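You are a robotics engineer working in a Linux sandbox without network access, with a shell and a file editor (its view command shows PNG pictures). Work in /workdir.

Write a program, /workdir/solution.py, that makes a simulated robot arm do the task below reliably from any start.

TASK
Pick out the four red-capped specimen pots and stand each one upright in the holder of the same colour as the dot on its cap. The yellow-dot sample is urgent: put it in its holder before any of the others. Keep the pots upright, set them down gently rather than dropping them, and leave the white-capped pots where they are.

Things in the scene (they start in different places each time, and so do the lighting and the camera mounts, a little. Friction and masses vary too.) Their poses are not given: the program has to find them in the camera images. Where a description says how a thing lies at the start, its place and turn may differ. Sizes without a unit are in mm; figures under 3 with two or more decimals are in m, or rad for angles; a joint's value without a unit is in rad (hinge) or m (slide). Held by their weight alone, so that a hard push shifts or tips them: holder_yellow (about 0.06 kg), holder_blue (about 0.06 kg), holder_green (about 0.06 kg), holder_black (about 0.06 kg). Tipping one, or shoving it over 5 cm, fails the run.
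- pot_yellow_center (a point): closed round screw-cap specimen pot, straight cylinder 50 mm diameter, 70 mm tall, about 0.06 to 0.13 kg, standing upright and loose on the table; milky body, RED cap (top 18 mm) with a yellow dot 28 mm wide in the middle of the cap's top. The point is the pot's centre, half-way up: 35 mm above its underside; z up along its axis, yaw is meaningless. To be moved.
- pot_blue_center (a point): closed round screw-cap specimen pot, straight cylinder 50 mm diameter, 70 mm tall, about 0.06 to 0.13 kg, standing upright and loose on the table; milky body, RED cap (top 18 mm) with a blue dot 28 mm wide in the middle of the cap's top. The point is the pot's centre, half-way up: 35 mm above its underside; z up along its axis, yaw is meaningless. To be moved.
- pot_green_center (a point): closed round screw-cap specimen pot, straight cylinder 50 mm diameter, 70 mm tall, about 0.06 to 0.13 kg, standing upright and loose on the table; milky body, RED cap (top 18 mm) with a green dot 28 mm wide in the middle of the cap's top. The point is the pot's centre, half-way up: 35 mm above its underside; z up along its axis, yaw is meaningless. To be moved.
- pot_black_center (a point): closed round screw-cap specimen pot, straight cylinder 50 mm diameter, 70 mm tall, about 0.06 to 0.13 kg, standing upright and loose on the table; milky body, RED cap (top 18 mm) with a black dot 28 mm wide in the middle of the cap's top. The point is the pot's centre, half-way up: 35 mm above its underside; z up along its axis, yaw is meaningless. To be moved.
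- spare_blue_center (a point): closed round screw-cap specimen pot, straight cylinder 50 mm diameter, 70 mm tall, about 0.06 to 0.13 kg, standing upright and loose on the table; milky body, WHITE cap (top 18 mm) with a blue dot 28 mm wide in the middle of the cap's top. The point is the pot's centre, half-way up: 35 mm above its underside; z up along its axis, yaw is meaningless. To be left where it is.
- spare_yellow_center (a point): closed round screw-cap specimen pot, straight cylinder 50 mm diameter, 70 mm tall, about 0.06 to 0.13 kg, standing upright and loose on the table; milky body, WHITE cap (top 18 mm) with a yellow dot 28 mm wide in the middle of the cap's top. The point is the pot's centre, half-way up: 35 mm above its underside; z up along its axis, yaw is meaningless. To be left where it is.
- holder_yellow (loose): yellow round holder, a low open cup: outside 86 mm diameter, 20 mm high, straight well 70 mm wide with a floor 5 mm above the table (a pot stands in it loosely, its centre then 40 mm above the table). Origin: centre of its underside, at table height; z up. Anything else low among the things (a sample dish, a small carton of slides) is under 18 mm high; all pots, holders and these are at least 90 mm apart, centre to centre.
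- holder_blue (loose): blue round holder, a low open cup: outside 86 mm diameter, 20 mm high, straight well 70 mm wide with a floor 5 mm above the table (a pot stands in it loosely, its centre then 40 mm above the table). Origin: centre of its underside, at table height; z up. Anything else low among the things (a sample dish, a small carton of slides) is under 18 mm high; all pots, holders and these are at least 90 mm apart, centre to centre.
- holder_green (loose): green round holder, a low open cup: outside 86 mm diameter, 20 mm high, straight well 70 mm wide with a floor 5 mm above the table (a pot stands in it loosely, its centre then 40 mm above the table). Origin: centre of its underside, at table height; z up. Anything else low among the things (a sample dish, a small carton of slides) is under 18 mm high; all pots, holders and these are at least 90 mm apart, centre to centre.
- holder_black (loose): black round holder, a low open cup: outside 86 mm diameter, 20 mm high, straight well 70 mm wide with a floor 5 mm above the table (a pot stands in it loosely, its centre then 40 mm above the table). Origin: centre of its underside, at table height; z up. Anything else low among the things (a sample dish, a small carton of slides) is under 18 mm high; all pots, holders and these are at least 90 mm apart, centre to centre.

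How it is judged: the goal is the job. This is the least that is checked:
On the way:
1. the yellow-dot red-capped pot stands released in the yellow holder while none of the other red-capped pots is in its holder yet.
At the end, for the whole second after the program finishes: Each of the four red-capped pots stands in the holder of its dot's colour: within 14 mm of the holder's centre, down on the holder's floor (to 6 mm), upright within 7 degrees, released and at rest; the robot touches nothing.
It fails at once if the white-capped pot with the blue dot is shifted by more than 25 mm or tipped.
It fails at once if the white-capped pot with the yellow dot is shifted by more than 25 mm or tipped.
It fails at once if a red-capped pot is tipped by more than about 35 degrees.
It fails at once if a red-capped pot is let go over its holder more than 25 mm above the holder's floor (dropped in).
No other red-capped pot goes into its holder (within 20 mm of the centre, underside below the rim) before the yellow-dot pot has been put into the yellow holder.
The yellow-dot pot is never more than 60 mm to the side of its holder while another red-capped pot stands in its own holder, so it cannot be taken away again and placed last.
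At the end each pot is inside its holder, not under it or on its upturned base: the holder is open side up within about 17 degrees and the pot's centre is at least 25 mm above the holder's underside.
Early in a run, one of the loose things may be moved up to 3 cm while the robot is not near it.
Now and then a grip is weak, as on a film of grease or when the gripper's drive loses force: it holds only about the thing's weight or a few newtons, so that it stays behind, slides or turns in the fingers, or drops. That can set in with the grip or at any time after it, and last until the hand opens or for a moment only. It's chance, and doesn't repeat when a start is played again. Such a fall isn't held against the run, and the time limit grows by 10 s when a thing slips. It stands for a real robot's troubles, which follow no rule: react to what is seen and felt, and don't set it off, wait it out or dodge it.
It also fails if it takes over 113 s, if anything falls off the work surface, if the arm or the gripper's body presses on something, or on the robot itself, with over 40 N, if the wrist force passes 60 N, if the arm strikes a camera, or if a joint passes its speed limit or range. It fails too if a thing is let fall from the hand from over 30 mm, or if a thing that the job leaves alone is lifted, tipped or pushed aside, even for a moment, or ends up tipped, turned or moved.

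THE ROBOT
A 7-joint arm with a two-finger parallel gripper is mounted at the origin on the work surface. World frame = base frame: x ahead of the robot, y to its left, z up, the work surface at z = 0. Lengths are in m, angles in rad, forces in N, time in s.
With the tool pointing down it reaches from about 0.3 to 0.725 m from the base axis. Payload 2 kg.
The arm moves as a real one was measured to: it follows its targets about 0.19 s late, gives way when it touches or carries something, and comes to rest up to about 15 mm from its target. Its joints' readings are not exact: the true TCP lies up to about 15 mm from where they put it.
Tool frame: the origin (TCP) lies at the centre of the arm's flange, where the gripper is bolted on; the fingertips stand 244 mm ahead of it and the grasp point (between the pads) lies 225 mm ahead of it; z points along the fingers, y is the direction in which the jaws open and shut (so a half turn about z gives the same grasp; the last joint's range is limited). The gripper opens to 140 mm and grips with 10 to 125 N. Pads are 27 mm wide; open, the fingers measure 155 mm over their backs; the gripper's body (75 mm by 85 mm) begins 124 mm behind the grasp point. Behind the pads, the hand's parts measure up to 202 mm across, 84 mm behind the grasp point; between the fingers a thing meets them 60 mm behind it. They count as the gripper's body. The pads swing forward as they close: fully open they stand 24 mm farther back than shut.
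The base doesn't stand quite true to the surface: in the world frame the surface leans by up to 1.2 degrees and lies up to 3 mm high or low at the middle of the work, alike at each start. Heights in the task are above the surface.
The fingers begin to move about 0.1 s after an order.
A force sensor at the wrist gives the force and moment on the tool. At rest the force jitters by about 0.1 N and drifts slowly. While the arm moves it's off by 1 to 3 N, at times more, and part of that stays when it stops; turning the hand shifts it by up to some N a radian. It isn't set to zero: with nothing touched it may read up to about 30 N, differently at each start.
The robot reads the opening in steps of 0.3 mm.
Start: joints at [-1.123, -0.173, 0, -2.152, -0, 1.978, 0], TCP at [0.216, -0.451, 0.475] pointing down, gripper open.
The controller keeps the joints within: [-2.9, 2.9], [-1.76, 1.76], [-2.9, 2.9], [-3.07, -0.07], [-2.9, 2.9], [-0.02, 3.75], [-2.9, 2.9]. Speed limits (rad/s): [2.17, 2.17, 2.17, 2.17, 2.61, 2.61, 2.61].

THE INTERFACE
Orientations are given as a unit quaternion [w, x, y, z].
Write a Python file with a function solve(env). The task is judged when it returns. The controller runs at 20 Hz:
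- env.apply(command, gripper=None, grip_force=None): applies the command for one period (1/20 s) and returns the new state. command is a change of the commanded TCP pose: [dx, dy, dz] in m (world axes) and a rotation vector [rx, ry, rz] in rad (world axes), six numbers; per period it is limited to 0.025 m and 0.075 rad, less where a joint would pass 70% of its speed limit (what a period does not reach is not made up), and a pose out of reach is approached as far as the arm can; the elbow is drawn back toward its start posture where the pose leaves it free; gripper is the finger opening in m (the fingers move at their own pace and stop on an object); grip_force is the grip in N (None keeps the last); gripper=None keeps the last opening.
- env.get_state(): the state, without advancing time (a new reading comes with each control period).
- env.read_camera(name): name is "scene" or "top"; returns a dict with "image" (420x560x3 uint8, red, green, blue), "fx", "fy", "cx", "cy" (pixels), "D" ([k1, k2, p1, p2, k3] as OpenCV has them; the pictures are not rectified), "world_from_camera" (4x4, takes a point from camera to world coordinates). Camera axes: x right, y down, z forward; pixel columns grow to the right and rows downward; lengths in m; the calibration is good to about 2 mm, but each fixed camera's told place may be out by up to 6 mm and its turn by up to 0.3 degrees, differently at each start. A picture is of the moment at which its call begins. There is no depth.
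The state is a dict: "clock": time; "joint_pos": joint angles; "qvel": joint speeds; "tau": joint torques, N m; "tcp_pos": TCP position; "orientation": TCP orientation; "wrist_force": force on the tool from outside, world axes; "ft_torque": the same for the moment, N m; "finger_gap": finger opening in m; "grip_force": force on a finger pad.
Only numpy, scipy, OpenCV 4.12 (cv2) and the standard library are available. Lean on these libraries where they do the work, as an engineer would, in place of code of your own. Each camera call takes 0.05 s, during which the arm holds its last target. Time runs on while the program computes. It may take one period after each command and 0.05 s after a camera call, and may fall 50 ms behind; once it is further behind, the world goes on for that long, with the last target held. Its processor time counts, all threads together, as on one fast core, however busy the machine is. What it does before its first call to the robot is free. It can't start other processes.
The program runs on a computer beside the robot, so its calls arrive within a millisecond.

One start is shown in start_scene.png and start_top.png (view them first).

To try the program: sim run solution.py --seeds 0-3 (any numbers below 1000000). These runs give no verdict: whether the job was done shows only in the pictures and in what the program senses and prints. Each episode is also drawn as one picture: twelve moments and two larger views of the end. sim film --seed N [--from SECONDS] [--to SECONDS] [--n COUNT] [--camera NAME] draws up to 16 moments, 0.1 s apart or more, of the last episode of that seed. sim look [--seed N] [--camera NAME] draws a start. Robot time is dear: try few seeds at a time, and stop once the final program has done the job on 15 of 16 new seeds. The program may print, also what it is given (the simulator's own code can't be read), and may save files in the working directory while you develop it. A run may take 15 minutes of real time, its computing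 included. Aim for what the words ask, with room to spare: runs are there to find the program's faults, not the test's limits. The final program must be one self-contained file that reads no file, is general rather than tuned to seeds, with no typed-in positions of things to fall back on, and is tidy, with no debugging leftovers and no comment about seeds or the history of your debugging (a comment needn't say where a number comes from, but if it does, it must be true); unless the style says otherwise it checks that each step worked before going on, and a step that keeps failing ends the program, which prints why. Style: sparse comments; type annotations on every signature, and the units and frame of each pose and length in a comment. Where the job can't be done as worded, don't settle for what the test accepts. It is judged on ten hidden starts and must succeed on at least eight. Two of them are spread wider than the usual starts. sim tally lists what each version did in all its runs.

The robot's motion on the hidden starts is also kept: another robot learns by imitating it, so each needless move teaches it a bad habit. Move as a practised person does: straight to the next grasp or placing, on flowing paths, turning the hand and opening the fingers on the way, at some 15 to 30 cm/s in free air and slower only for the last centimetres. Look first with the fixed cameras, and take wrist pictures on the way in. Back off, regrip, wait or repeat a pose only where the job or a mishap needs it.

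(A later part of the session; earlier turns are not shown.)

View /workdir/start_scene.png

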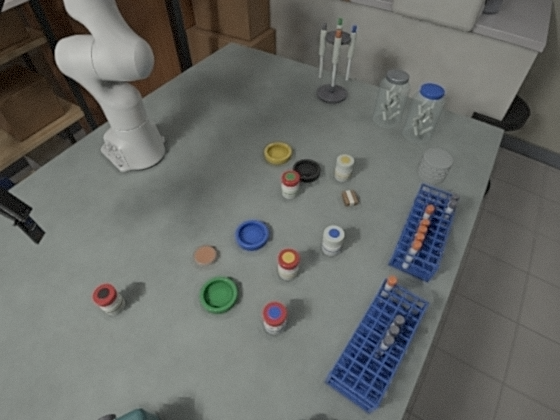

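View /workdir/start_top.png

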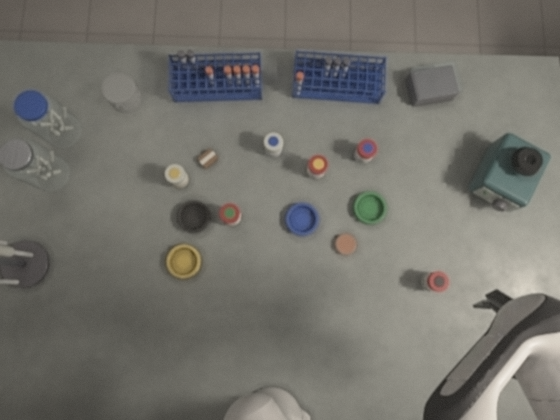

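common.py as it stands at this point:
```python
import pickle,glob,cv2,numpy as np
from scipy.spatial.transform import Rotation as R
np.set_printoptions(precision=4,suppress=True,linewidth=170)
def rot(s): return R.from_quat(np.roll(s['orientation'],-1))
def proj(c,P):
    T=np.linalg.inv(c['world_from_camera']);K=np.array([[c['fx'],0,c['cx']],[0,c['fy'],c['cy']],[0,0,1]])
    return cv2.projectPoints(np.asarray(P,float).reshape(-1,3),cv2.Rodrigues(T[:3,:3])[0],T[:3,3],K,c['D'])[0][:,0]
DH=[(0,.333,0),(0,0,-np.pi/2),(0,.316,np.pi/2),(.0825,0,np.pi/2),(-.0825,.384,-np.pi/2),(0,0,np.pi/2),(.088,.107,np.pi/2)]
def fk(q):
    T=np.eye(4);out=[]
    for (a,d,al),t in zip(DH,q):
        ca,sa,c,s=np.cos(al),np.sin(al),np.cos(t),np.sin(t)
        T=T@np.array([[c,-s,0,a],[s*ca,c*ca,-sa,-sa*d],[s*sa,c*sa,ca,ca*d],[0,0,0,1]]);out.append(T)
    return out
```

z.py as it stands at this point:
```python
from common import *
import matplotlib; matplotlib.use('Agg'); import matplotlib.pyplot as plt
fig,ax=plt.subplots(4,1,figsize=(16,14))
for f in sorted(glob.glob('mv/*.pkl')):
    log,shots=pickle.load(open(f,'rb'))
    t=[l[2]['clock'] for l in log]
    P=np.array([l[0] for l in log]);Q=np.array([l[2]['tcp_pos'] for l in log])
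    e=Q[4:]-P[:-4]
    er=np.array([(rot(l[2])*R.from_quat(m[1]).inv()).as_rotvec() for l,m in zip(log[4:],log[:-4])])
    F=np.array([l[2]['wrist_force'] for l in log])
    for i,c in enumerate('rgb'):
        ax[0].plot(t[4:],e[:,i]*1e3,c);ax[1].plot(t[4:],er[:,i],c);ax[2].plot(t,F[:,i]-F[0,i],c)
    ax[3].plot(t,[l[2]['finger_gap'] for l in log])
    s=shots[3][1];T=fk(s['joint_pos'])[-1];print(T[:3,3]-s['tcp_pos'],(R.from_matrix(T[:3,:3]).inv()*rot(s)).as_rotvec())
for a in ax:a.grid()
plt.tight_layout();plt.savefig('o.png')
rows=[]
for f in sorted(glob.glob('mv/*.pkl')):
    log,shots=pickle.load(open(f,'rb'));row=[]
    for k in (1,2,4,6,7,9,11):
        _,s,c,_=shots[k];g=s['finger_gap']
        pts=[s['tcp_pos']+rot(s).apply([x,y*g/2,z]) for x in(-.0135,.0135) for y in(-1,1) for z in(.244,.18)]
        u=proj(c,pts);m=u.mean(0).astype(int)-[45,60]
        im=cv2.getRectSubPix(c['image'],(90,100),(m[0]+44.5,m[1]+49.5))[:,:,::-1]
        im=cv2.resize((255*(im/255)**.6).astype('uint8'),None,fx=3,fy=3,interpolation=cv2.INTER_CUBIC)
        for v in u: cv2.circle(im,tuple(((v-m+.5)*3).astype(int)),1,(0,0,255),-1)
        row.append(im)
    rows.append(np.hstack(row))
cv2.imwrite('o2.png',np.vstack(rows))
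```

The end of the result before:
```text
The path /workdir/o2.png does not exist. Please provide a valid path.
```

```bash
cd /workdir; cat >> common.py <<'E'
def plot(panels,fn,W=1600,H=300):
    out=[]
    for name,ls in panels:
        im=np.full((H,W,3),255,'uint8')
        x0=min(min(l[0]) for l in ls);x1=max(max(l[0]) for l in ls);y0=min(min(l[1]) for l in ls);y1=max(max(l[1]) for l in ls)+1e-9
        X=lambda x:60+(np.asarray(x)-x0)/(x1-x0)*(W-70);Y=lambda y:H-20-(np.asarray(y)-y0)/(y1-y0)*(H-35)
        def ticks(a,b,n):
            s=10**np.floor(np.log10((b-a)/n));s*=[k for k in(1,2,5,10) if (b-a)/(s*k)<=n][0];return np.arange(np.ceil(a/s)*s,b,s)
        for y in ticks(y0,y1,10):cv2.line(im,(60,int(Y(y))),(W,int(Y(y))),(220,)*3);cv2.putText(im,f'{y:.3g}',(2,int(Y(y))+4),0,.4,(0,0,0))
        for x in ticks(x0,x1,40):cv2.line(im,(int(X(x)),0),(int(X(x)),H-20),(220,)*3);cv2.putText(im,f'{x:.3g}',(int(X(x))-6,H-5),0,.4,(0,0,0))
        for x,y,c in ls:cv2.polylines(im,[np.c_[X(x),Y(y)].astype('int32')],False,{'r':(0,0,255),'g':(0,160,0),'b':(255,0,0),'k':(0,0,0)}[c],1,cv2.LINE_AA)
        cv2.putText(im,name,(70,14),0,.5,(0,0,0));out.append(im)
    cv2.imwrite(fn,np.vstack(out))
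E
python3 - <<'E'
s=open('z.py').read()
s=s.replace("import matplotlib; matplotlib.use('Agg'); import matplotlib.pyplot as plt\nfig,ax=plt.subplots(4,1,figsize=(16,14))","class A(list):\n    def plot(s,x,y,c='k'):s.append((x,y,c))\nax=[A() for _ in range(4)]")
s=s.replace("for a in ax:a.grid()\nplt.tight_layout();plt.savefig('o.png')","plot(list(zip(['e','er','F','gap'],ax)),'o.png')")
open('z.py','w').write(s)
E
python3 z.py
```

View /workdir/o.png

View /workdir/o2.png

```text
[-0.  0. -0.] [ 0. -0. -0.]
[-0.  0. -0.] [ 0. -0. -0.]
[-0.  0. -0.] [ 0. -0. -0.]
```

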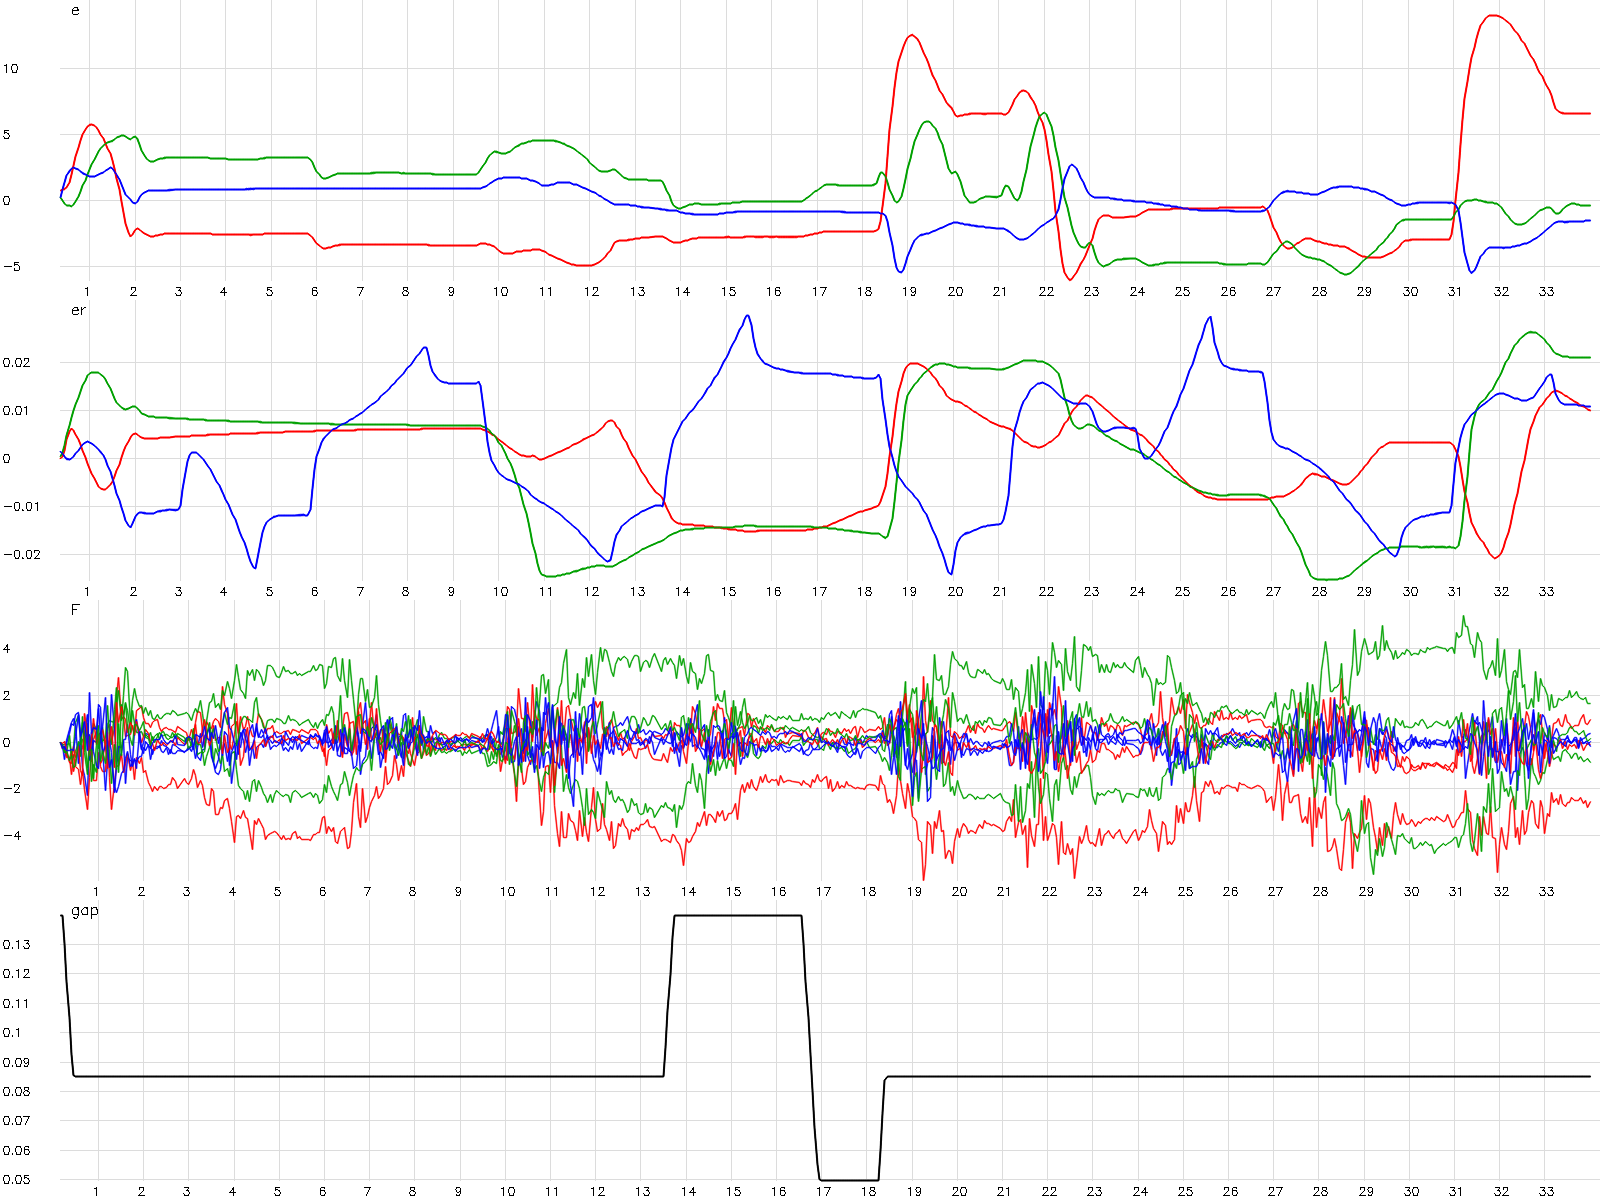

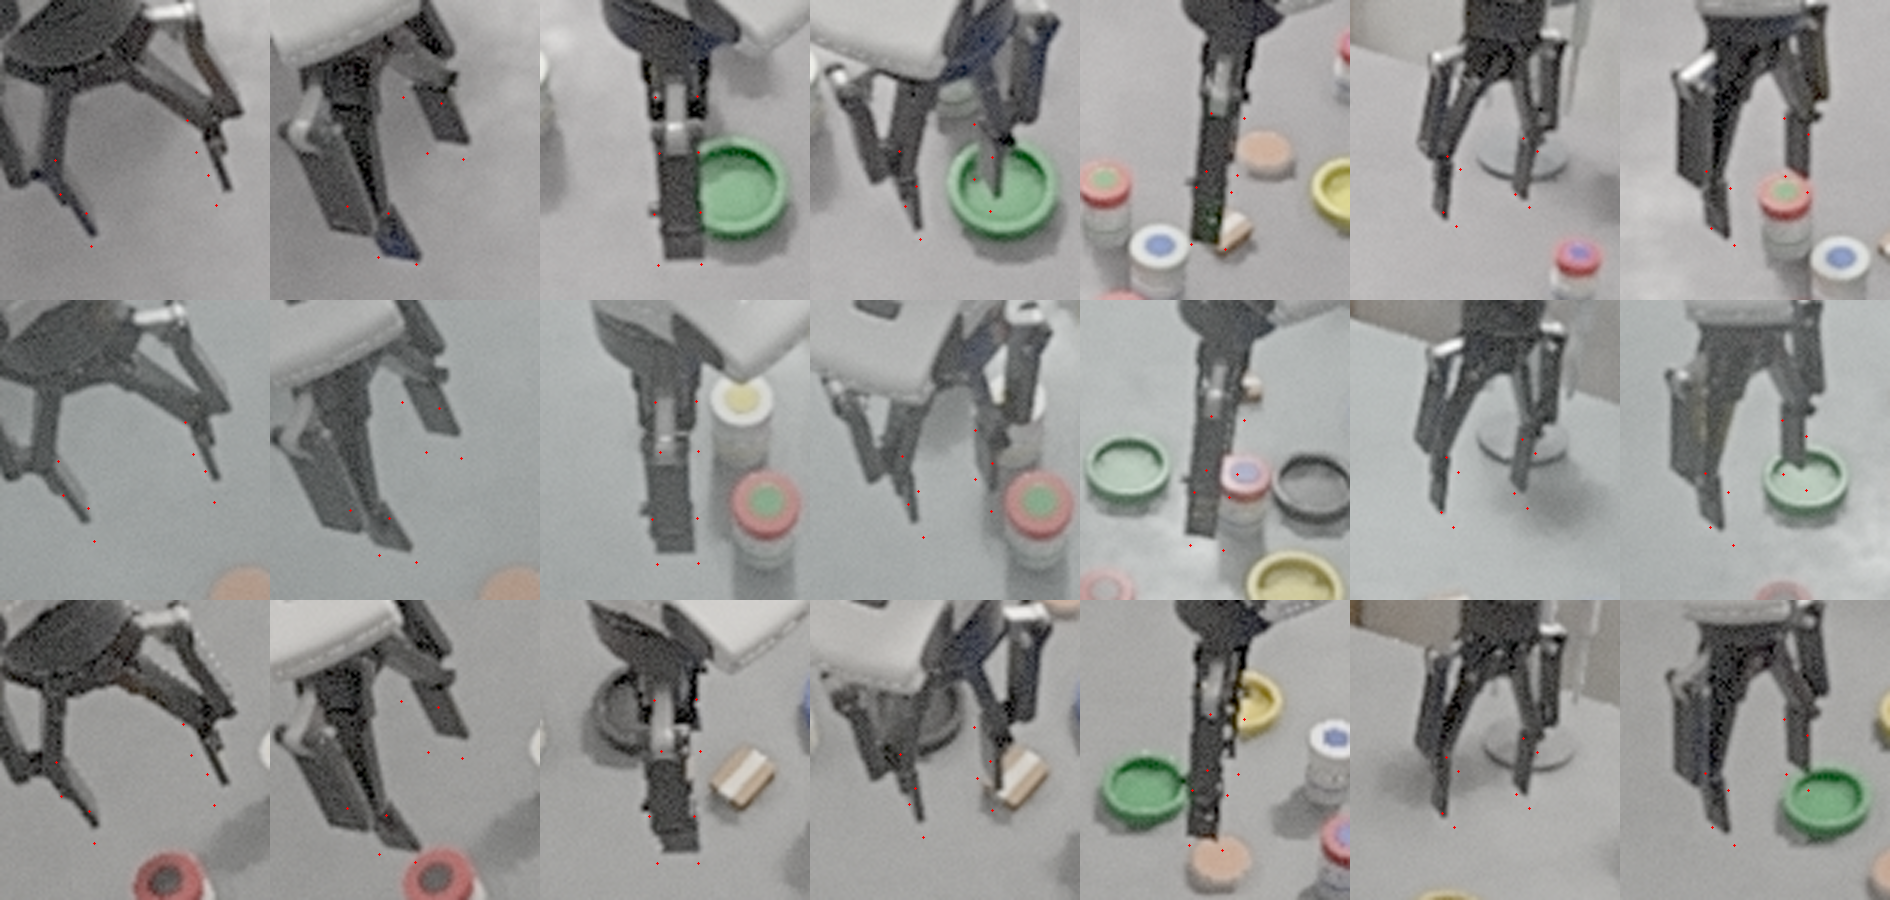

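```bash
cd /workdir; cat > z.py <<'E'
from common import *
rows=[]
for f in sorted(glob.glob('mv/*.pkl')):
  log,shots=pickle.load(open(f,'rb'))
  for ci,ks in((3,(1,4,7,8,10,11)),(2,(1,4,7,8,10,11))):
    row=[]
    for k in ks:
        s=shots[k][1];c=shots[k][ci]
        pts=[s['tcp_pos']+rot(s).apply([0,0,z]) for z in(-.19,)]
        u=proj(c,pts);m=u.mean(0).astype(int)-[50,40]
        im=cv2.getRectSubPix(c['image'],(100,90),(m[0]+49.5,m[1]+44.5))[:,:,::-1]
        im=cv2.resize(im,None,fx=3,fy=3,interpolation=cv2.INTER_CUBIC)
        for v in u: cv2.circle(im,tuple(((v-m+.5)*3).astype(int)),2,(0,0,255),-1)
        row.append(im)
    rows.append(np.hstack(row))
cv2.imwrite('o2.png',np.vstack(rows))
fs=sorted(glob.glob('data/p*.pkl'))
ims=[]
for i,n,x,y in((15,'top',150,120),(12,'top',120,130),(0,'scene',170,130),(10,'scene',140,130)):
    im=pickle.load(open(fs[i],'rb'))[n][0]['image'][y:y+200,x:x+280,::-1]
    ims.append(cv2.resize(im,None,fx=3,fy=3,interpolation=cv2.INTER_NEAREST))
cv2.imwrite('o.png',np.vstack([np.hstack(ims[:2]),np.hstack(ims[2:])]))
E
python3 z.py
```

View /workdir/o.png

View /workdir/o2.png

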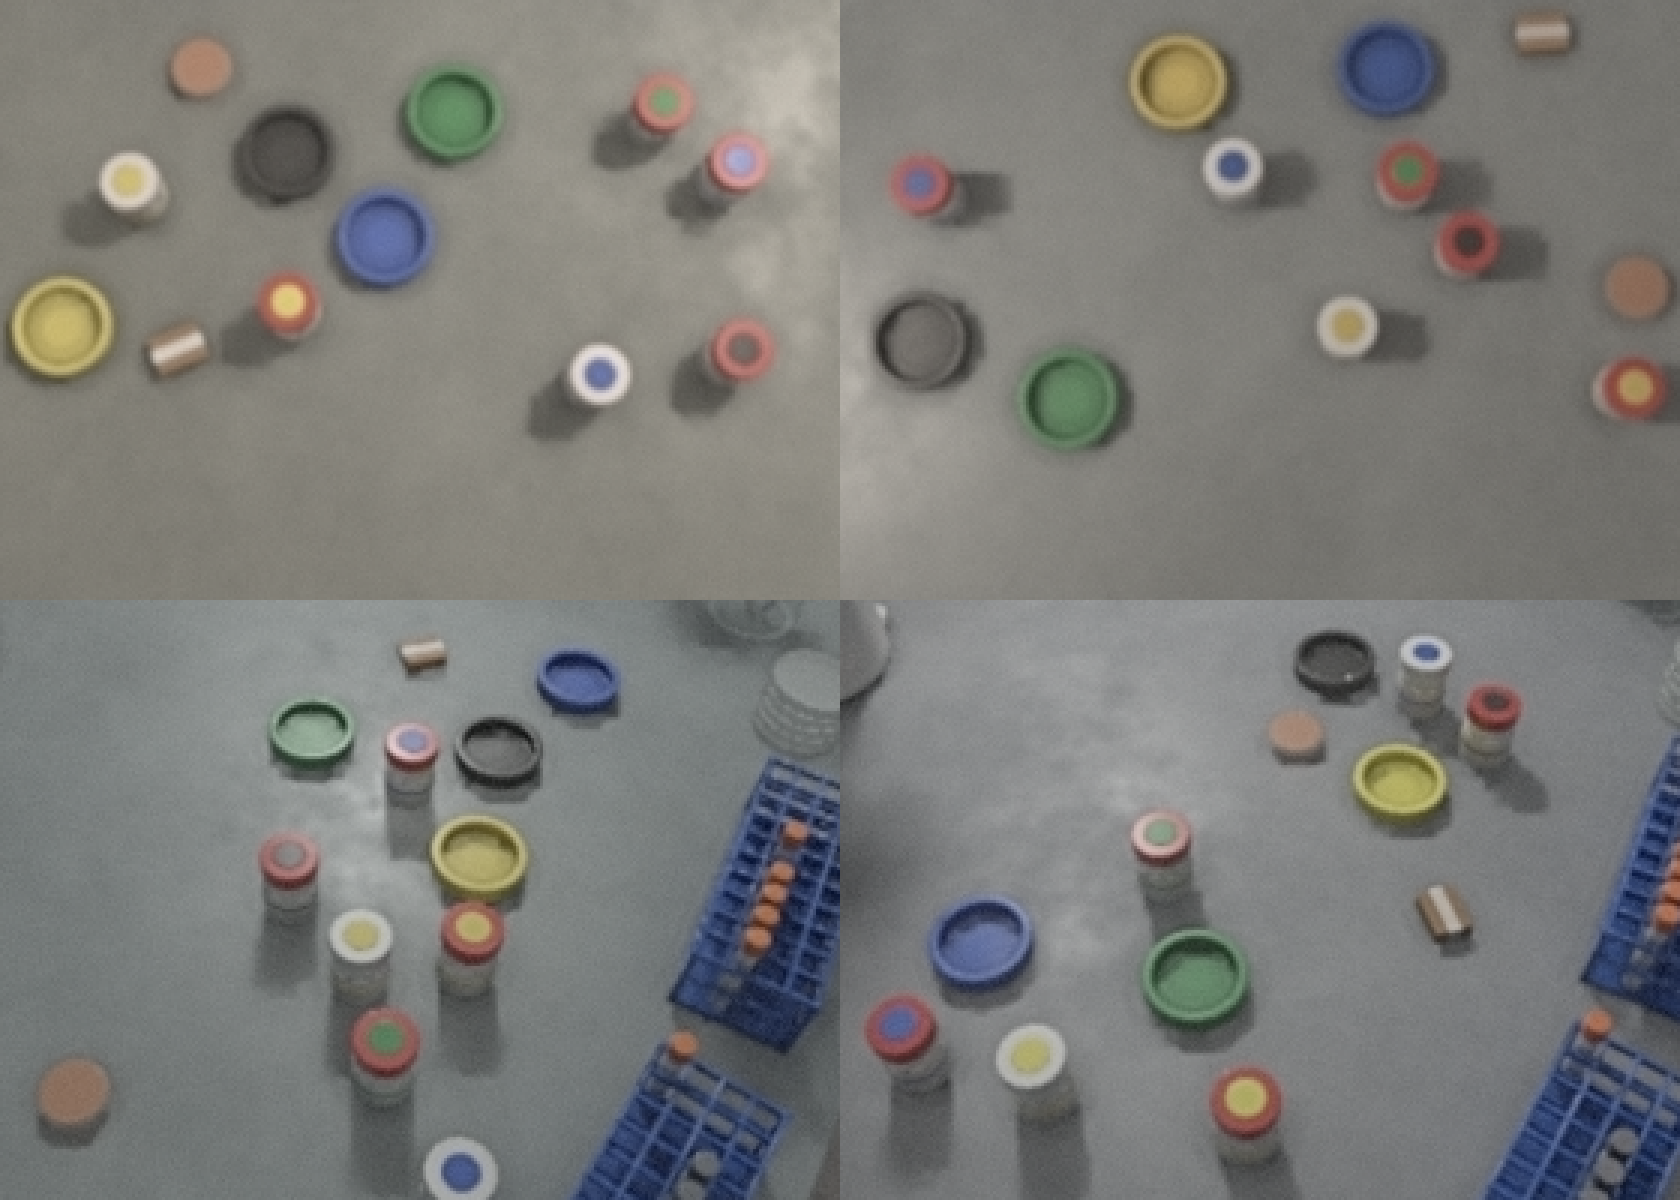

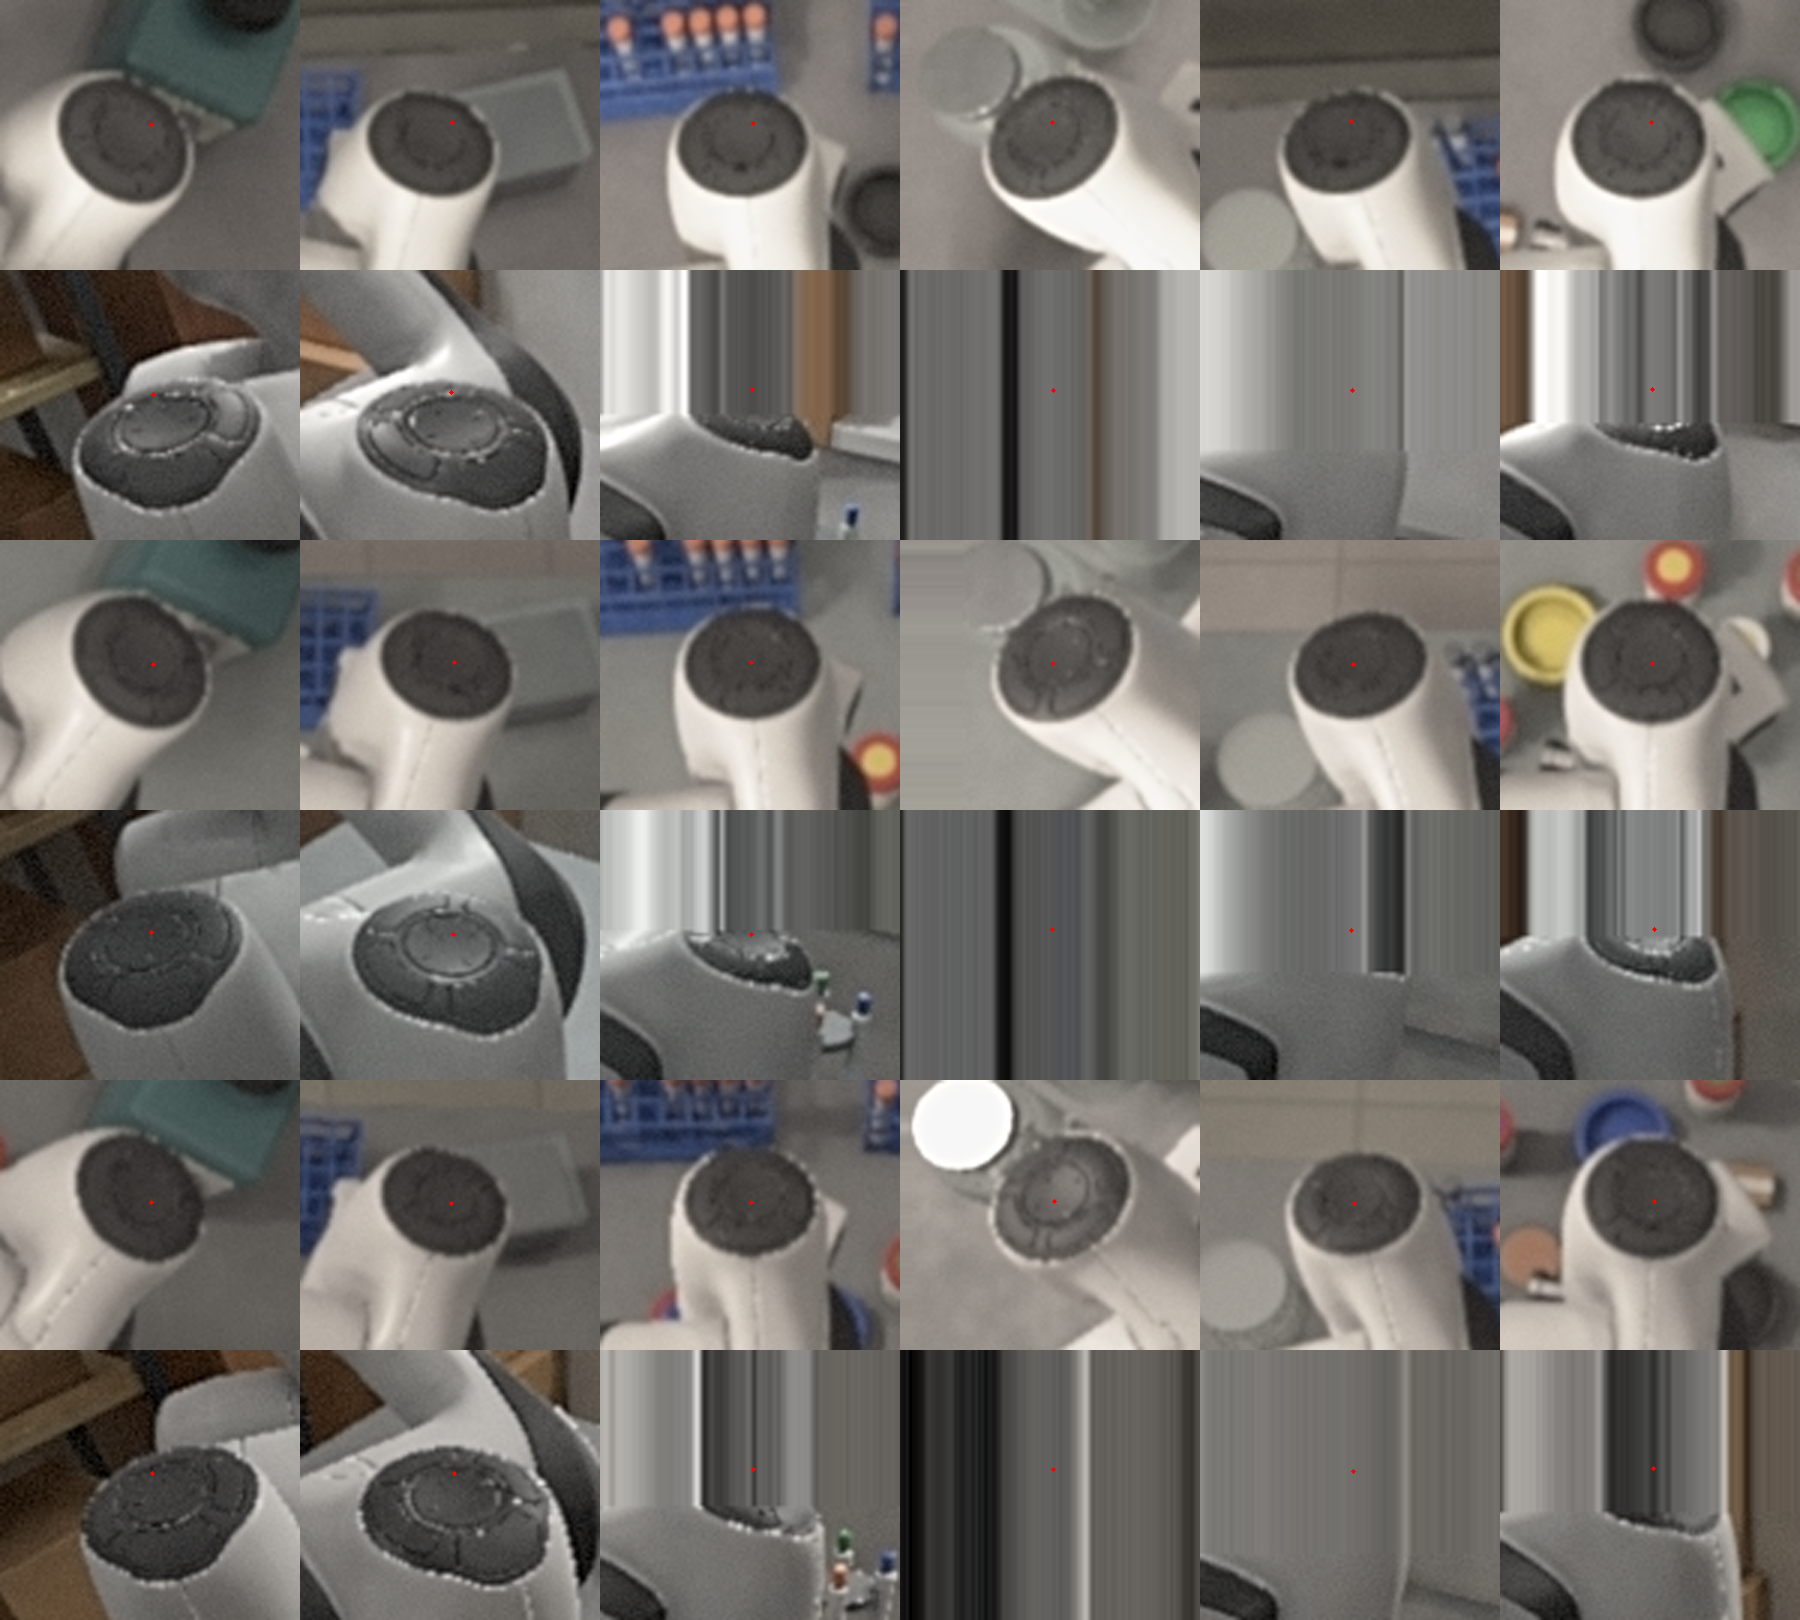

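```bash
cd /workdir; cat > vis.py <<'E'
import numpy as np, cv2
from scipy.optimize import linear_sum_assignment
POT_R,POT_H,DOT_R=.025,.07,.014
HOLDER_R,WELL_R,HOLDER_H=.043,.035,.02
COLOURS=('yellow','blue','green','black')
class View:
    def __init__(s,shot):
        s.image=shot['image'];s.T=shot['world_from_camera'];s.f=np.array([shot['fx'],shot['fy']]);s.c=np.array([shot['cx'],shot['cy']]);s.D=shot['D']
        s.K=np.array([[s.f[0],0,s.c[0]],[0,s.f[1],s.c[1]],[0,0,1]])
        s.lab=cv2.cvtColor(s.image,cv2.COLOR_RGB2Lab).astype(np.float32)-np.float32([0,128,128])
    def project(s,P):
        q=(np.asarray(P)-s.T[:3,3])@s.T[:3,:3];n=q[...,:2]/q[...,2:];r2=(n*n).sum(-1,keepdims=True)
        return n*(1+s.D[0]*r2)*s.f+s.c
def sample(im,px):
    sh=px.shape[:-1];m=np.float32(px).reshape(sh[0],-1,2)
    return cv2.remap(im,m,None,cv2.INTER_LINEAR,borderMode=cv2.BORDER_REPLICATE).reshape(*sh,*im.shape[2:])
def circle(c,r,n=32):
    a=np.arange(n)*2*np.pi/n
    return np.asarray(c)[...,None,:]+r*np.c_[np.cos(a),np.sin(a),0*a]
def outline(px):
    t=np.roll(px,-1,0)-np.roll(px,1,0);n=np.c_[t[:,1],-t[:,0]];n/=np.linalg.norm(n,axis=1,keepdims=True)
    return px,n*np.sign(((px-px.mean(0))*n).sum())
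def match(im,px,nrm,reach,score):
    def grid(c,r,step):
        g=np.arange(-r,r+1e-6,step);sh=c+np.stack(np.meshgrid(g,g),-1).reshape(-1,2)
        p=px+sh[:,None]
        d=sample(im,p+.75*nrm)-sample(im,p-.75*nrm)
        v=score(d);return sh,v
    sh,v=grid(np.zeros(2),reach,1);c=sh[v.argmax()]
    sh,v=grid(c,1,.2)
    w=np.maximum(v-.97*v.max(),0)+1e-12
    return w@sh/w.sum(),v.max()
def pot_match(v,top,reach,red=True):
    a,an=outline(v.project(circle(top,DOT_R)));b,bn=outline(v.project(circle(top,POT_R)))
    def score(d):
        m=np.tanh(np.linalg.norm(d*np.float32([.4,1,1]),axis=-1)/25)
        if red:
            m[:,:32]*=d[:,:32,1]>0
        return .7*m[:,:32].mean(1)+.3*m[:,32:].mean(1)
    s,q=match(v.lab,np.r_[a,b],np.r_[an,bn],reach,score)
    return v.project(top)+s,q
def holder_match(v,top,reach):
    a,an=outline(v.project(circle(top,WELL_R)));b,bn=outline(v.project(circle(top,HOLDER_R)))
    f,fn=outline(v.project(circle(top-[0,0,HOLDER_H],HOLDER_R)))
    down=f.mean(0)-b.mean(0);near=(bn@down>0)[:,None]
    b,bn=np.where(near,f,b),np.where(near,fn,bn)
    def score(d):
        m=np.tanh(np.linalg.norm(d*np.float32([.6,1,1]),axis=-1)/15)
        m[:,:32]*=d[:,:32,0]>0
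        return m.mean(1)
    s,q=match(v.lab,np.r_[a,b],np.r_[an,bn],reach,score)
    return v.project(top)+s,q
CELL=.003
GX,GY=np.arange(.1,.8,CELL),np.arange(-.65,.65,CELL)
XY=np.stack(np.meshgrid(GX,GY,indexing='ij'),-1)
def ring(r0,r1):
    g=np.arange(-20,21)*CELL;r=np.hypot(*np.meshgrid(g,g));k=np.float32((r>=r0)&(r<=r1));return k/k.sum()
def mean(im,r0,r1): return cv2.filter2D(im,-1,ring(r0,r1))
def roundness(plan,radius,scale):
    gx=cv2.Sobel(plan,-1,1,0,scale=1/8);gy=cv2.Sobel(plan,-1,0,1,scale=1/8)
    xx,yy,xy=(gx*gx).sum(-1),(gy*gy).sum(-1),(gx*gy).sum(-1);n=xx+yy+scale**2
    g=np.arange(-20,21);a=np.arctan2(*np.meshgrid(g,g,indexing='ij'));k=ring(radius-CELL*.7,radius+CELL*.7)
    return cv2.filter2D((xx-yy)/n,-1,k*np.cos(2*a))+cv2.filter2D(2*xy/n,-1,k*np.sin(2*a))
def plan(v,z): return sample(v.lab,v.project(np.dstack([XY,np.full(XY.shape[:2],z)])))
def peaks(m,n):
    m=np.where((np.linalg.norm(XY,axis=-1)<.76)&(np.linalg.norm(XY,axis=-1)>.28),m,-9);out=[]
    for _ in range(n):
        i=np.unravel_index(m.argmax(),m.shape);out.append((XY[i],m[i]));m[np.linalg.norm(XY-XY[i],axis=-1)<.05]=-9
    return out
E
cat > z.py <<'E'
from common import *
from vis import *
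import time
fs=sorted(glob.glob('data/p*.pkl'));res=[]
for f in fs:
    d=pickle.load(open(f,'rb'));t=time.process_time()
    V=[View(d[n][0]) for n in('top','scene')]
    P=[];H=[]
    for v in V:
        p=plan(v,POT_H);P.append((roundness(p,DOT_R,4)+roundness(p,POT_R,4))/2)
        p=plan(v,HOLDER_H);H.append((roundness(p,WELL_R,2)+roundness(p,HOLDER_R,2))/2)
    k=np.ones((9,9),'uint8')
    pp=peaks(P[0]+cv2.dilate(P[1],k),8);hh=peaks(H[0]+cv2.dilate(H[1],k),6)
    print(f[5:8],np.round([q for _,q in pp],2),np.round([q for _,q in hh],2),round(time.process_time()-t,2))
    r=[]
    for xy,_ in pp[:6]: r.append((POT_H,xy,[pot_match(v,np.r_[xy,POT_H],7,False) for v in V]))
    for xy,_ in hh[:4]: r.append((HOLDER_H,xy,[holder_match(v,np.r_[xy,HOLDER_H],7) for v in V]))
    print('     ',np.round([[m[1] for m in x[2]] for x in r],2).T.tolist())
    res.append(r)
pickle.dump(res,open('static.pkl','wb'))
E
python3 z.py
```

```text
p00 [1.76 1.69 1.61 1.49 1.41 0.75 0.73 0.61] [1.87 1.68 1.62 1.53 1.12 0.83] 0.33
      [[0.44999998807907104, 0.6100000143051147, 0.5, 0.5199999809265137, 0.46000000834465027, 0.25999999046325684, 0.8500000238418579, 0.6899999976158142, 0.6299999952316284, 0.6200000047683716], [0.44999998807907104, 0.5799999833106995, 0.46000000834465027, 0.46000000834465027, 0.3499999940395355, 0.3499999940395355, 0.7900000214576721, 0.7300000190734863, 0.6700000166893005, 0.7300000190734863]]
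p01 [1.94 1.76 1.66 1.64 1.48 1.4  0.84 0.65] [1.9  1.78 1.76 1.74 0.99 0.94] 0.22
      [[0.7099999785423279, 0.6200000047683716, 0.5099999904632568, 0.4399999976158142, 0.5899999737739563, 0.5699999928474426, 0.8799999952316284, 0.6100000143051147, 0.6899999976158142, 0.6299999952316284], [0.75, 0.6499999761581421, 0.5199999809265137, 0.4399999976158142, 0.49000000953674316, 0.49000000953674316, 0.800000011920929, 0.7200000286102295, 0.800000011920929, 0.800000011920929]]
p02 [1.91 1.82 1.7  1.68 1.54 1.46 0.67 0.67] [1.79 1.77 1.71 1.67 1.07 0.81] 0.22
      [[0.6700000166893005, 0.4399999976158142, 0.5199999809265137, 0.5400000214576721, 0.4000000059604645, 0.3799999952316284, 0.8199999928474426, 0.6000000238418579, 0.6700000166893005, 0.5699999928474426], [0.7200000286102295, 0.5099999904632568, 0.6200000047683716, 0.6499999761581421, 0.5099999904632568, 0.5, 0.699999988079071, 0.7300000190734863, 0.7099999785423279, 0.7400000095367432]]
p03 [1.94 1.82 1.73 1.68 1.53 1.41 0.65 0.63] [1.86 1.7  1.67 1.6  1.09 0.95] 0.22
      [[0.7099999785423279, 0.4300000071525574, 0.550000011920929, 0.3700000047683716, 0.46000000834465027, 0.4300000071525574, 0.8799999952316284, 0.6100000143051147, 0.6100000143051147, 0.5099999904632568], [0.7400000095367432, 0.5299999713897705, 0.6499999761581421, 0.47999998927116394, 0.5600000023841858, 0.44999998807907104, 0.7599999904632568, 0.800000011920929, 0.6899999976158142, 0.7599999904632568]]
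p04 [1.93 1.75 1.62 1.6  1.52 1.37 0.69 0.65] [1.9  1.64 1.64 1.55 0.92 0.84] 0.21
      [[0.7099999785423279, 0.4000000059604645, 0.5, 0.5600000023841858, 0.4000000059604645, 0.4399999976158142, 0.800000011920929, 0.6100000143051147, 0.6200000047683716, 0.5099999904632568], [0.6899999976158142, 0.49000000953674316, 0.5400000214576721, 0.46000000834465027, 0.46000000834465027, 0.4099999964237213, 0.8299999833106995, 0.7300000190734863, 0.7099999785423279, 0.699999988079071]]
p05 [1.88 1.76 1.73 1.66 1.57 1.52 0.73 0.6 ] [1.85 1.73 1.69 1.63 1.03 0.97] 0.21
      [[0.6200000047683716, 0.5, 0.4300000071525574, 0.5, 0.5199999809265137, 0.36000001430511475, 0.7799999713897705, 0.6700000166893005, 0.6100000143051147, 0.6399999856948853], [0.6499999761581421, 0.5899999737739563, 0.46000000834465027, 0.5699999928474426, 0.4300000071525574, 0.3700000047683716, 0.8199999928474426, 0.7699999809265137, 0.7099999785423279, 0.7699999809265137]]
p06 [1.89 1.73 1.69 1.61 1.59 1.49 0.6  0.57] [1.83 1.69 1.67 1.66 1.02 0.97] 0.21
      [[0.6600000262260437, 0.3100000023841858, 0.4300000071525574, 0.4000000059604645, 0.3799999952316284, 0.49000000953674316, 0.800000011920929, 0.49000000953674316, 0.550000011920929, 0.47999998927116394], [0.7200000286102295, 0.4300000071525574, 0.5699999928474426, 0.4699999988079071, 0.5099999904632568, 0.550000011920929, 0.800000011920929, 0.7300000190734863, 0.8500000238418579, 0.75]]
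p07 [1.91 1.76 1.69 1.65 1.62 1.58 0.66 0.62] [1.91 1.77 1.77 1.42 1.13 0.96] 0.21
      [[0.6800000071525574, 0.4399999976158142, 0.5, 0.5299999713897705, 0.41999998688697815, 0.5199999809265137, 0.8700000047683716, 0.6399999856948853, 0.6499999761581421, 0.6700000166893005], [0.699999988079071, 0.4699999988079071, 0.5799999833106995, 0.6600000262260437, 0.41999998688697815, 0.550000011920929, 0.7799999713897705, 0.75, 0.7300000190734863, 0.7699999809265137]]
p08 [1.91 1.72 1.68 1.57 1.46 1.44 0.64 0.59] [1.92 1.71 1.65 1.56 0.94 0.85] 0.21
      [[0.5799999833106995, 0.3700000047683716, 0.5099999904632568, 0.3700000047683716, 0.3700000047683716, 0.46000000834465027, 0.8100000023841858, 0.5699999928474426, 0.6499999761581421, 0.5199999809265137], [0.7200000286102295, 0.44999998807907104, 0.6200000047683716, 0.4099999964237213, 0.4399999976158142, 0.4099999964237213, 0.8199999928474426, 0.7099999785423279, 0.6399999856948853, 0.6800000071525574]]
p09 [1.9  1.74 1.65 1.6  1.39 1.34 0.72 0.69] [1.93 1.8  1.7  1.56 0.88 0.78] 0.21
      [[0.6899999976158142, 0.4000000059604645, 0.5699999928474426, 0.5299999713897705, 0.44999998807907104, 0.4099999964237213, 0.8199999928474426, 0.6000000238418579, 0.6899999976158142, 0.6100000143051147], [0.6499999761581421, 0.44999998807907104, 0.5199999809265137, 0.49000000953674316, 0.3799999952316284, 0.41999998688697815, 0.8199999928474426, 0.7599999904632568, 0.7300000190734863, 0.7900000214576721]]
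p10 [1.9  1.73 1.66 1.56 1.51 1.48 0.66 0.65] [1.89 1.69 1.65 1.54 0.92 0.9 ] 0.21
      [[0.6299999952316284, 0.5799999833106995, 0.3799999952316284, 0.36000001430511475, 0.3799999952316284, 0.41999998688697815, 0.8100000023841858, 0.550000011920929, 0.5199999809265137, 0.49000000953674316], [0.699999988079071, 0.6000000238418579, 0.4399999976158142, 0.38999998569488525, 0.46000000834465027, 0.41999998688697815, 0.7799999713897705, 0.699999988079071, 0.7300000190734863, 0.699999988079071]]
p11 [1.89 1.76 1.71 1.7  1.69 1.58 0.68 0.66] [1.79 1.72 1.62 1.46 1.1  1.01] 0.2
      [[0.5899999737739563, 0.4399999976158142, 0.5400000214576721, 0.5299999713897705, 0.3499999940395355, 0.3700000047683716, 0.6800000071525574, 0.6000000238418579, 0.6299999952316284, 0.75], [0.6600000262260437, 0.5099999904632568, 0.5899999737739563, 0.6000000238418579, 0.4399999976158142, 0.4300000071525574, 0.8100000023841858, 0.6899999976158142, 0.8100000023841858, 0.6600000262260437]]
p12 [1.9  1.81 1.74 1.6  1.58 1.36 0.67 0.63] [1.85 1.69 1.59 1.59 1.1  0.76] 0.21
      [[0.6299999952316284, 0.4099999964237213, 0.47999998927116394, 0.3799999952316284, 0.4399999976158142, 0.3799999952316284, 0.75, 0.550000011920929, 0.5799999833106995, 0.550000011920929], [0.6899999976158142, 0.5, 0.6299999952316284, 0.5099999904632568, 0.5199999809265137, 0.4399999976158142, 0.8199999928474426, 0.7599999904632568, 0.8299999833106995, 0.6800000071525574]]
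p13 [1.92 1.71 1.71 1.64 1.64 1.46 0.69 0.58] [1.9  1.77 1.74 1.61 0.81 0.8 ] 0.2
      [[0.7099999785423279, 0.5400000214576721, 0.4399999976158142, 0.5, 0.3700000047683716, 0.41999998688697815, 0.8100000023841858, 0.6299999952316284, 0.6499999761581421, 0.6100000143051147], [0.7200000286102295, 0.699999988079071, 0.44999998807907104, 0.6200000047683716, 0.47999998927116394, 0.49000000953674316, 0.7300000190734863, 0.7699999809265137, 0.6700000166893005, 0.75]]
p14 [1.92 1.8  1.59 1.58 1.53 1.51 0.63 0.56] [1.86 1.78 1.71 1.62 0.95 0.94] 0.2
      [[0.6299999952316284, 0.4300000071525574, 0.4300000071525574, 0.4099999964237213, 0.46000000834465027, 0.36000001430511475, 0.8100000023841858, 0.6600000262260437, 0.6100000143051147, 0.6200000047683716], [0.6600000262260437, 0.4699999988079071, 0.5899999737739563, 0.5600000023841858, 0.550000011920929, 0.41999998688697815, 0.7099999785423279, 0.6100000143051147, 0.6899999976158142, 0.6399999856948853]]
p15 [1.93 1.73 1.67 1.64 1.59 1.58 0.68 0.62] [1.84 1.8  1.7  1.55 0.91 0.86] 0.2
      [[0.6899999976158142, 0.4399999976158142, 0.3700000047683716, 0.5699999928474426, 0.3700000047683716, 0.4000000059604645, 0.8299999833106995, 0.6100000143051147, 0.5699999928474426, 0.5199999809265137], [0.7400000095367432, 0.49000000953674316, 0.5199999809265137, 0.6899999976158142, 0.6299999952316284, 0.6399999856948853, 0.7200000286102295, 0.7699999809265137, 0.6899999976158142, 0.7799999713897705]]
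p16 [1.9  1.69 1.66 1.65 1.51 1.32 0.66 0.62] [1.86 1.73 1.62 1.56 0.84 0.83] 0.21
      [[0.6299999952316284, 0.47999998927116394, 0.5299999713897705, 0.3499999940395355, 0.4000000059604645, 0.4099999964237213, 0.800000011920929, 0.5299999713897705, 0.6000000238418579, 0.4699999988079071], [0.6899999976158142, 0.5699999928474426, 0.49000000953674316, 0.4000000059604645, 0.4399999976158142, 0.44999998807907104, 0.8299999833106995, 0.75, 0.7300000190734863, 0.7599999904632568]]
p17 [1.9  1.77 1.77 1.67 1.55 1.48 0.64 0.62] [1.88 1.65 1.64 1.62 1.07 0.88] 0.21
      [[0.6700000166893005, 0.6200000047683716, 0.46000000834465027, 0.4399999976158142, 0.49000000953674316, 0.47999998927116394, 0.8500000238418579, 0.6399999856948853, 0.5699999928474426, 0.6100000143051147], [0.7400000095367432, 0.6899999976158142, 0.49000000953674316, 0.4699999988079071, 0.5600000023841858, 0.49000000953674316, 0.8399999737739563, 0.7900000214576721, 0.6899999976158142, 0.7699999809265137]]
p18 [1.93 1.73 1.7  1.63 1.57 1.55 0.65 0.64] [1.82 1.8  1.66 1.6  1.17 0.93] 0.21
      [[0.6600000262260437, 0.4699999988079071, 0.5299999713897705, 0.49000000953674316, 0.4699999988079071, 0.4000000059604645, 0.8600000143051147, 0.7099999785423279, 0.6100000143051147, 0.5799999833106995], [0.7099999785423279, 0.5, 0.6000000238418579, 0.5400000214576721, 0.5199999809265137, 0.4000000059604645, 0.7099999785423279, 0.800000011920929, 0.7699999809265137, 0.6700000166893005]]
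p19 [1.92 1.8  1.76 1.58 1.55 1.5  0.65 0.6 ] [1.85 1.74 1.68 1.59 1.1  0.98] 0.21
      [[0.6299999952316284, 0.4300000071525574, 0.5299999713897705, 0.4399999976158142, 0.38999998569488525, 0.3199999928474426, 0.7799999713897705, 0.5699999928474426, 0.550000011920929, 0.4699999988079071], [0.7200000286102295, 0.5199999809265137, 0.6600000262260437, 0.5899999737739563, 0.5799999833106995, 0.4300000071525574, 0.7400000095367432, 0.7699999809265137, 0.7099999785423279, 0.800000011920929]]
p20 [1.83 1.79 1.75 1.56 1.54 1.46 0.7  0.6 ] [1.87 1.67 1.63 1.5  1.07 0.89] 0.21
      [[0.5899999737739563, 0.41999998688697815, 0.44999998807907104, 0.4099999964237213, 0.44999998807907104, 0.33000001311302185, 0.8799999952316284, 0.5299999713897705, 0.550000011920929, 0.5099999904632568], [0.6700000166893005, 0.5299999713897705, 0.6399999856948853, 0.6100000143051147, 0.5400000214576721, 0.47999998927116394, 0.7900000214576721, 0.7300000190734863, 0.6800000071525574, 0.7699999809265137]]
p21 [1.9  1.74 1.7  1.7  1.65 1.54 0.66 0.65] [1.93 1.7  1.65 1.41 0.92 0.88] 0.21
      [[0.5699999928474426, 0.4699999988079071, 0.3700000047683716, 0.36000001430511475, 0.4399999976158142, 0.3700000047683716, 0.7699999809265137, 0.5400000214576721, 0.5299999713897705, 0.5299999713897705], [0.7200000286102295, 0.6600000262260437, 0.47999998927116394, 0.44999998807907104, 0.5799999833106995, 0.5199999809265137, 0.8299999833106995, 0.7200000286102295, 0.8199999928474426, 0.8399999737739563]]
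p22 [1.94 1.82 1.73 1.58 1.54 1.48 0.7  0.65] [1.89 1.85 1.77 1.63 1.13 0.83] 0.22
      [[0.7400000095367432, 0.49000000953674316, 0.6000000238418579, 0.49000000953674316, 0.4000000059604645, 0.49000000953674316, 0.8899999856948853, 0.7099999785423279, 0.6700000166893005, 0.6000000238418579], [0.7599999904632568, 0.5099999904632568, 0.5899999737739563, 0.5400000214576721, 0.4300000071525574, 0.49000000953674316, 0.7599999904632568, 0.75, 0.699999988079071, 0.6700000166893005]]
p23 [1.93 1.76 1.7  1.61 1.45 1.4  0.72 0.68] [1.94 1.78 1.64 1.64 1.1  0.88] 0.23
      [[0.699999988079071, 0.4699999988079071, 0.5199999809265137, 0.3799999952316284, 0.4300000071525574, 0.4300000071525574, 0.8600000143051147, 0.6499999761581421, 0.5899999737739563, 0.6000000238418579], [0.7099999785423279, 0.4699999988079071, 0.6399999856948853, 0.4000000059604645, 0.4399999976158142, 0.44999998807907104, 0.7799999713897705, 0.7599999904632568, 0.6399999856948853, 0.7300000190734863]]
```

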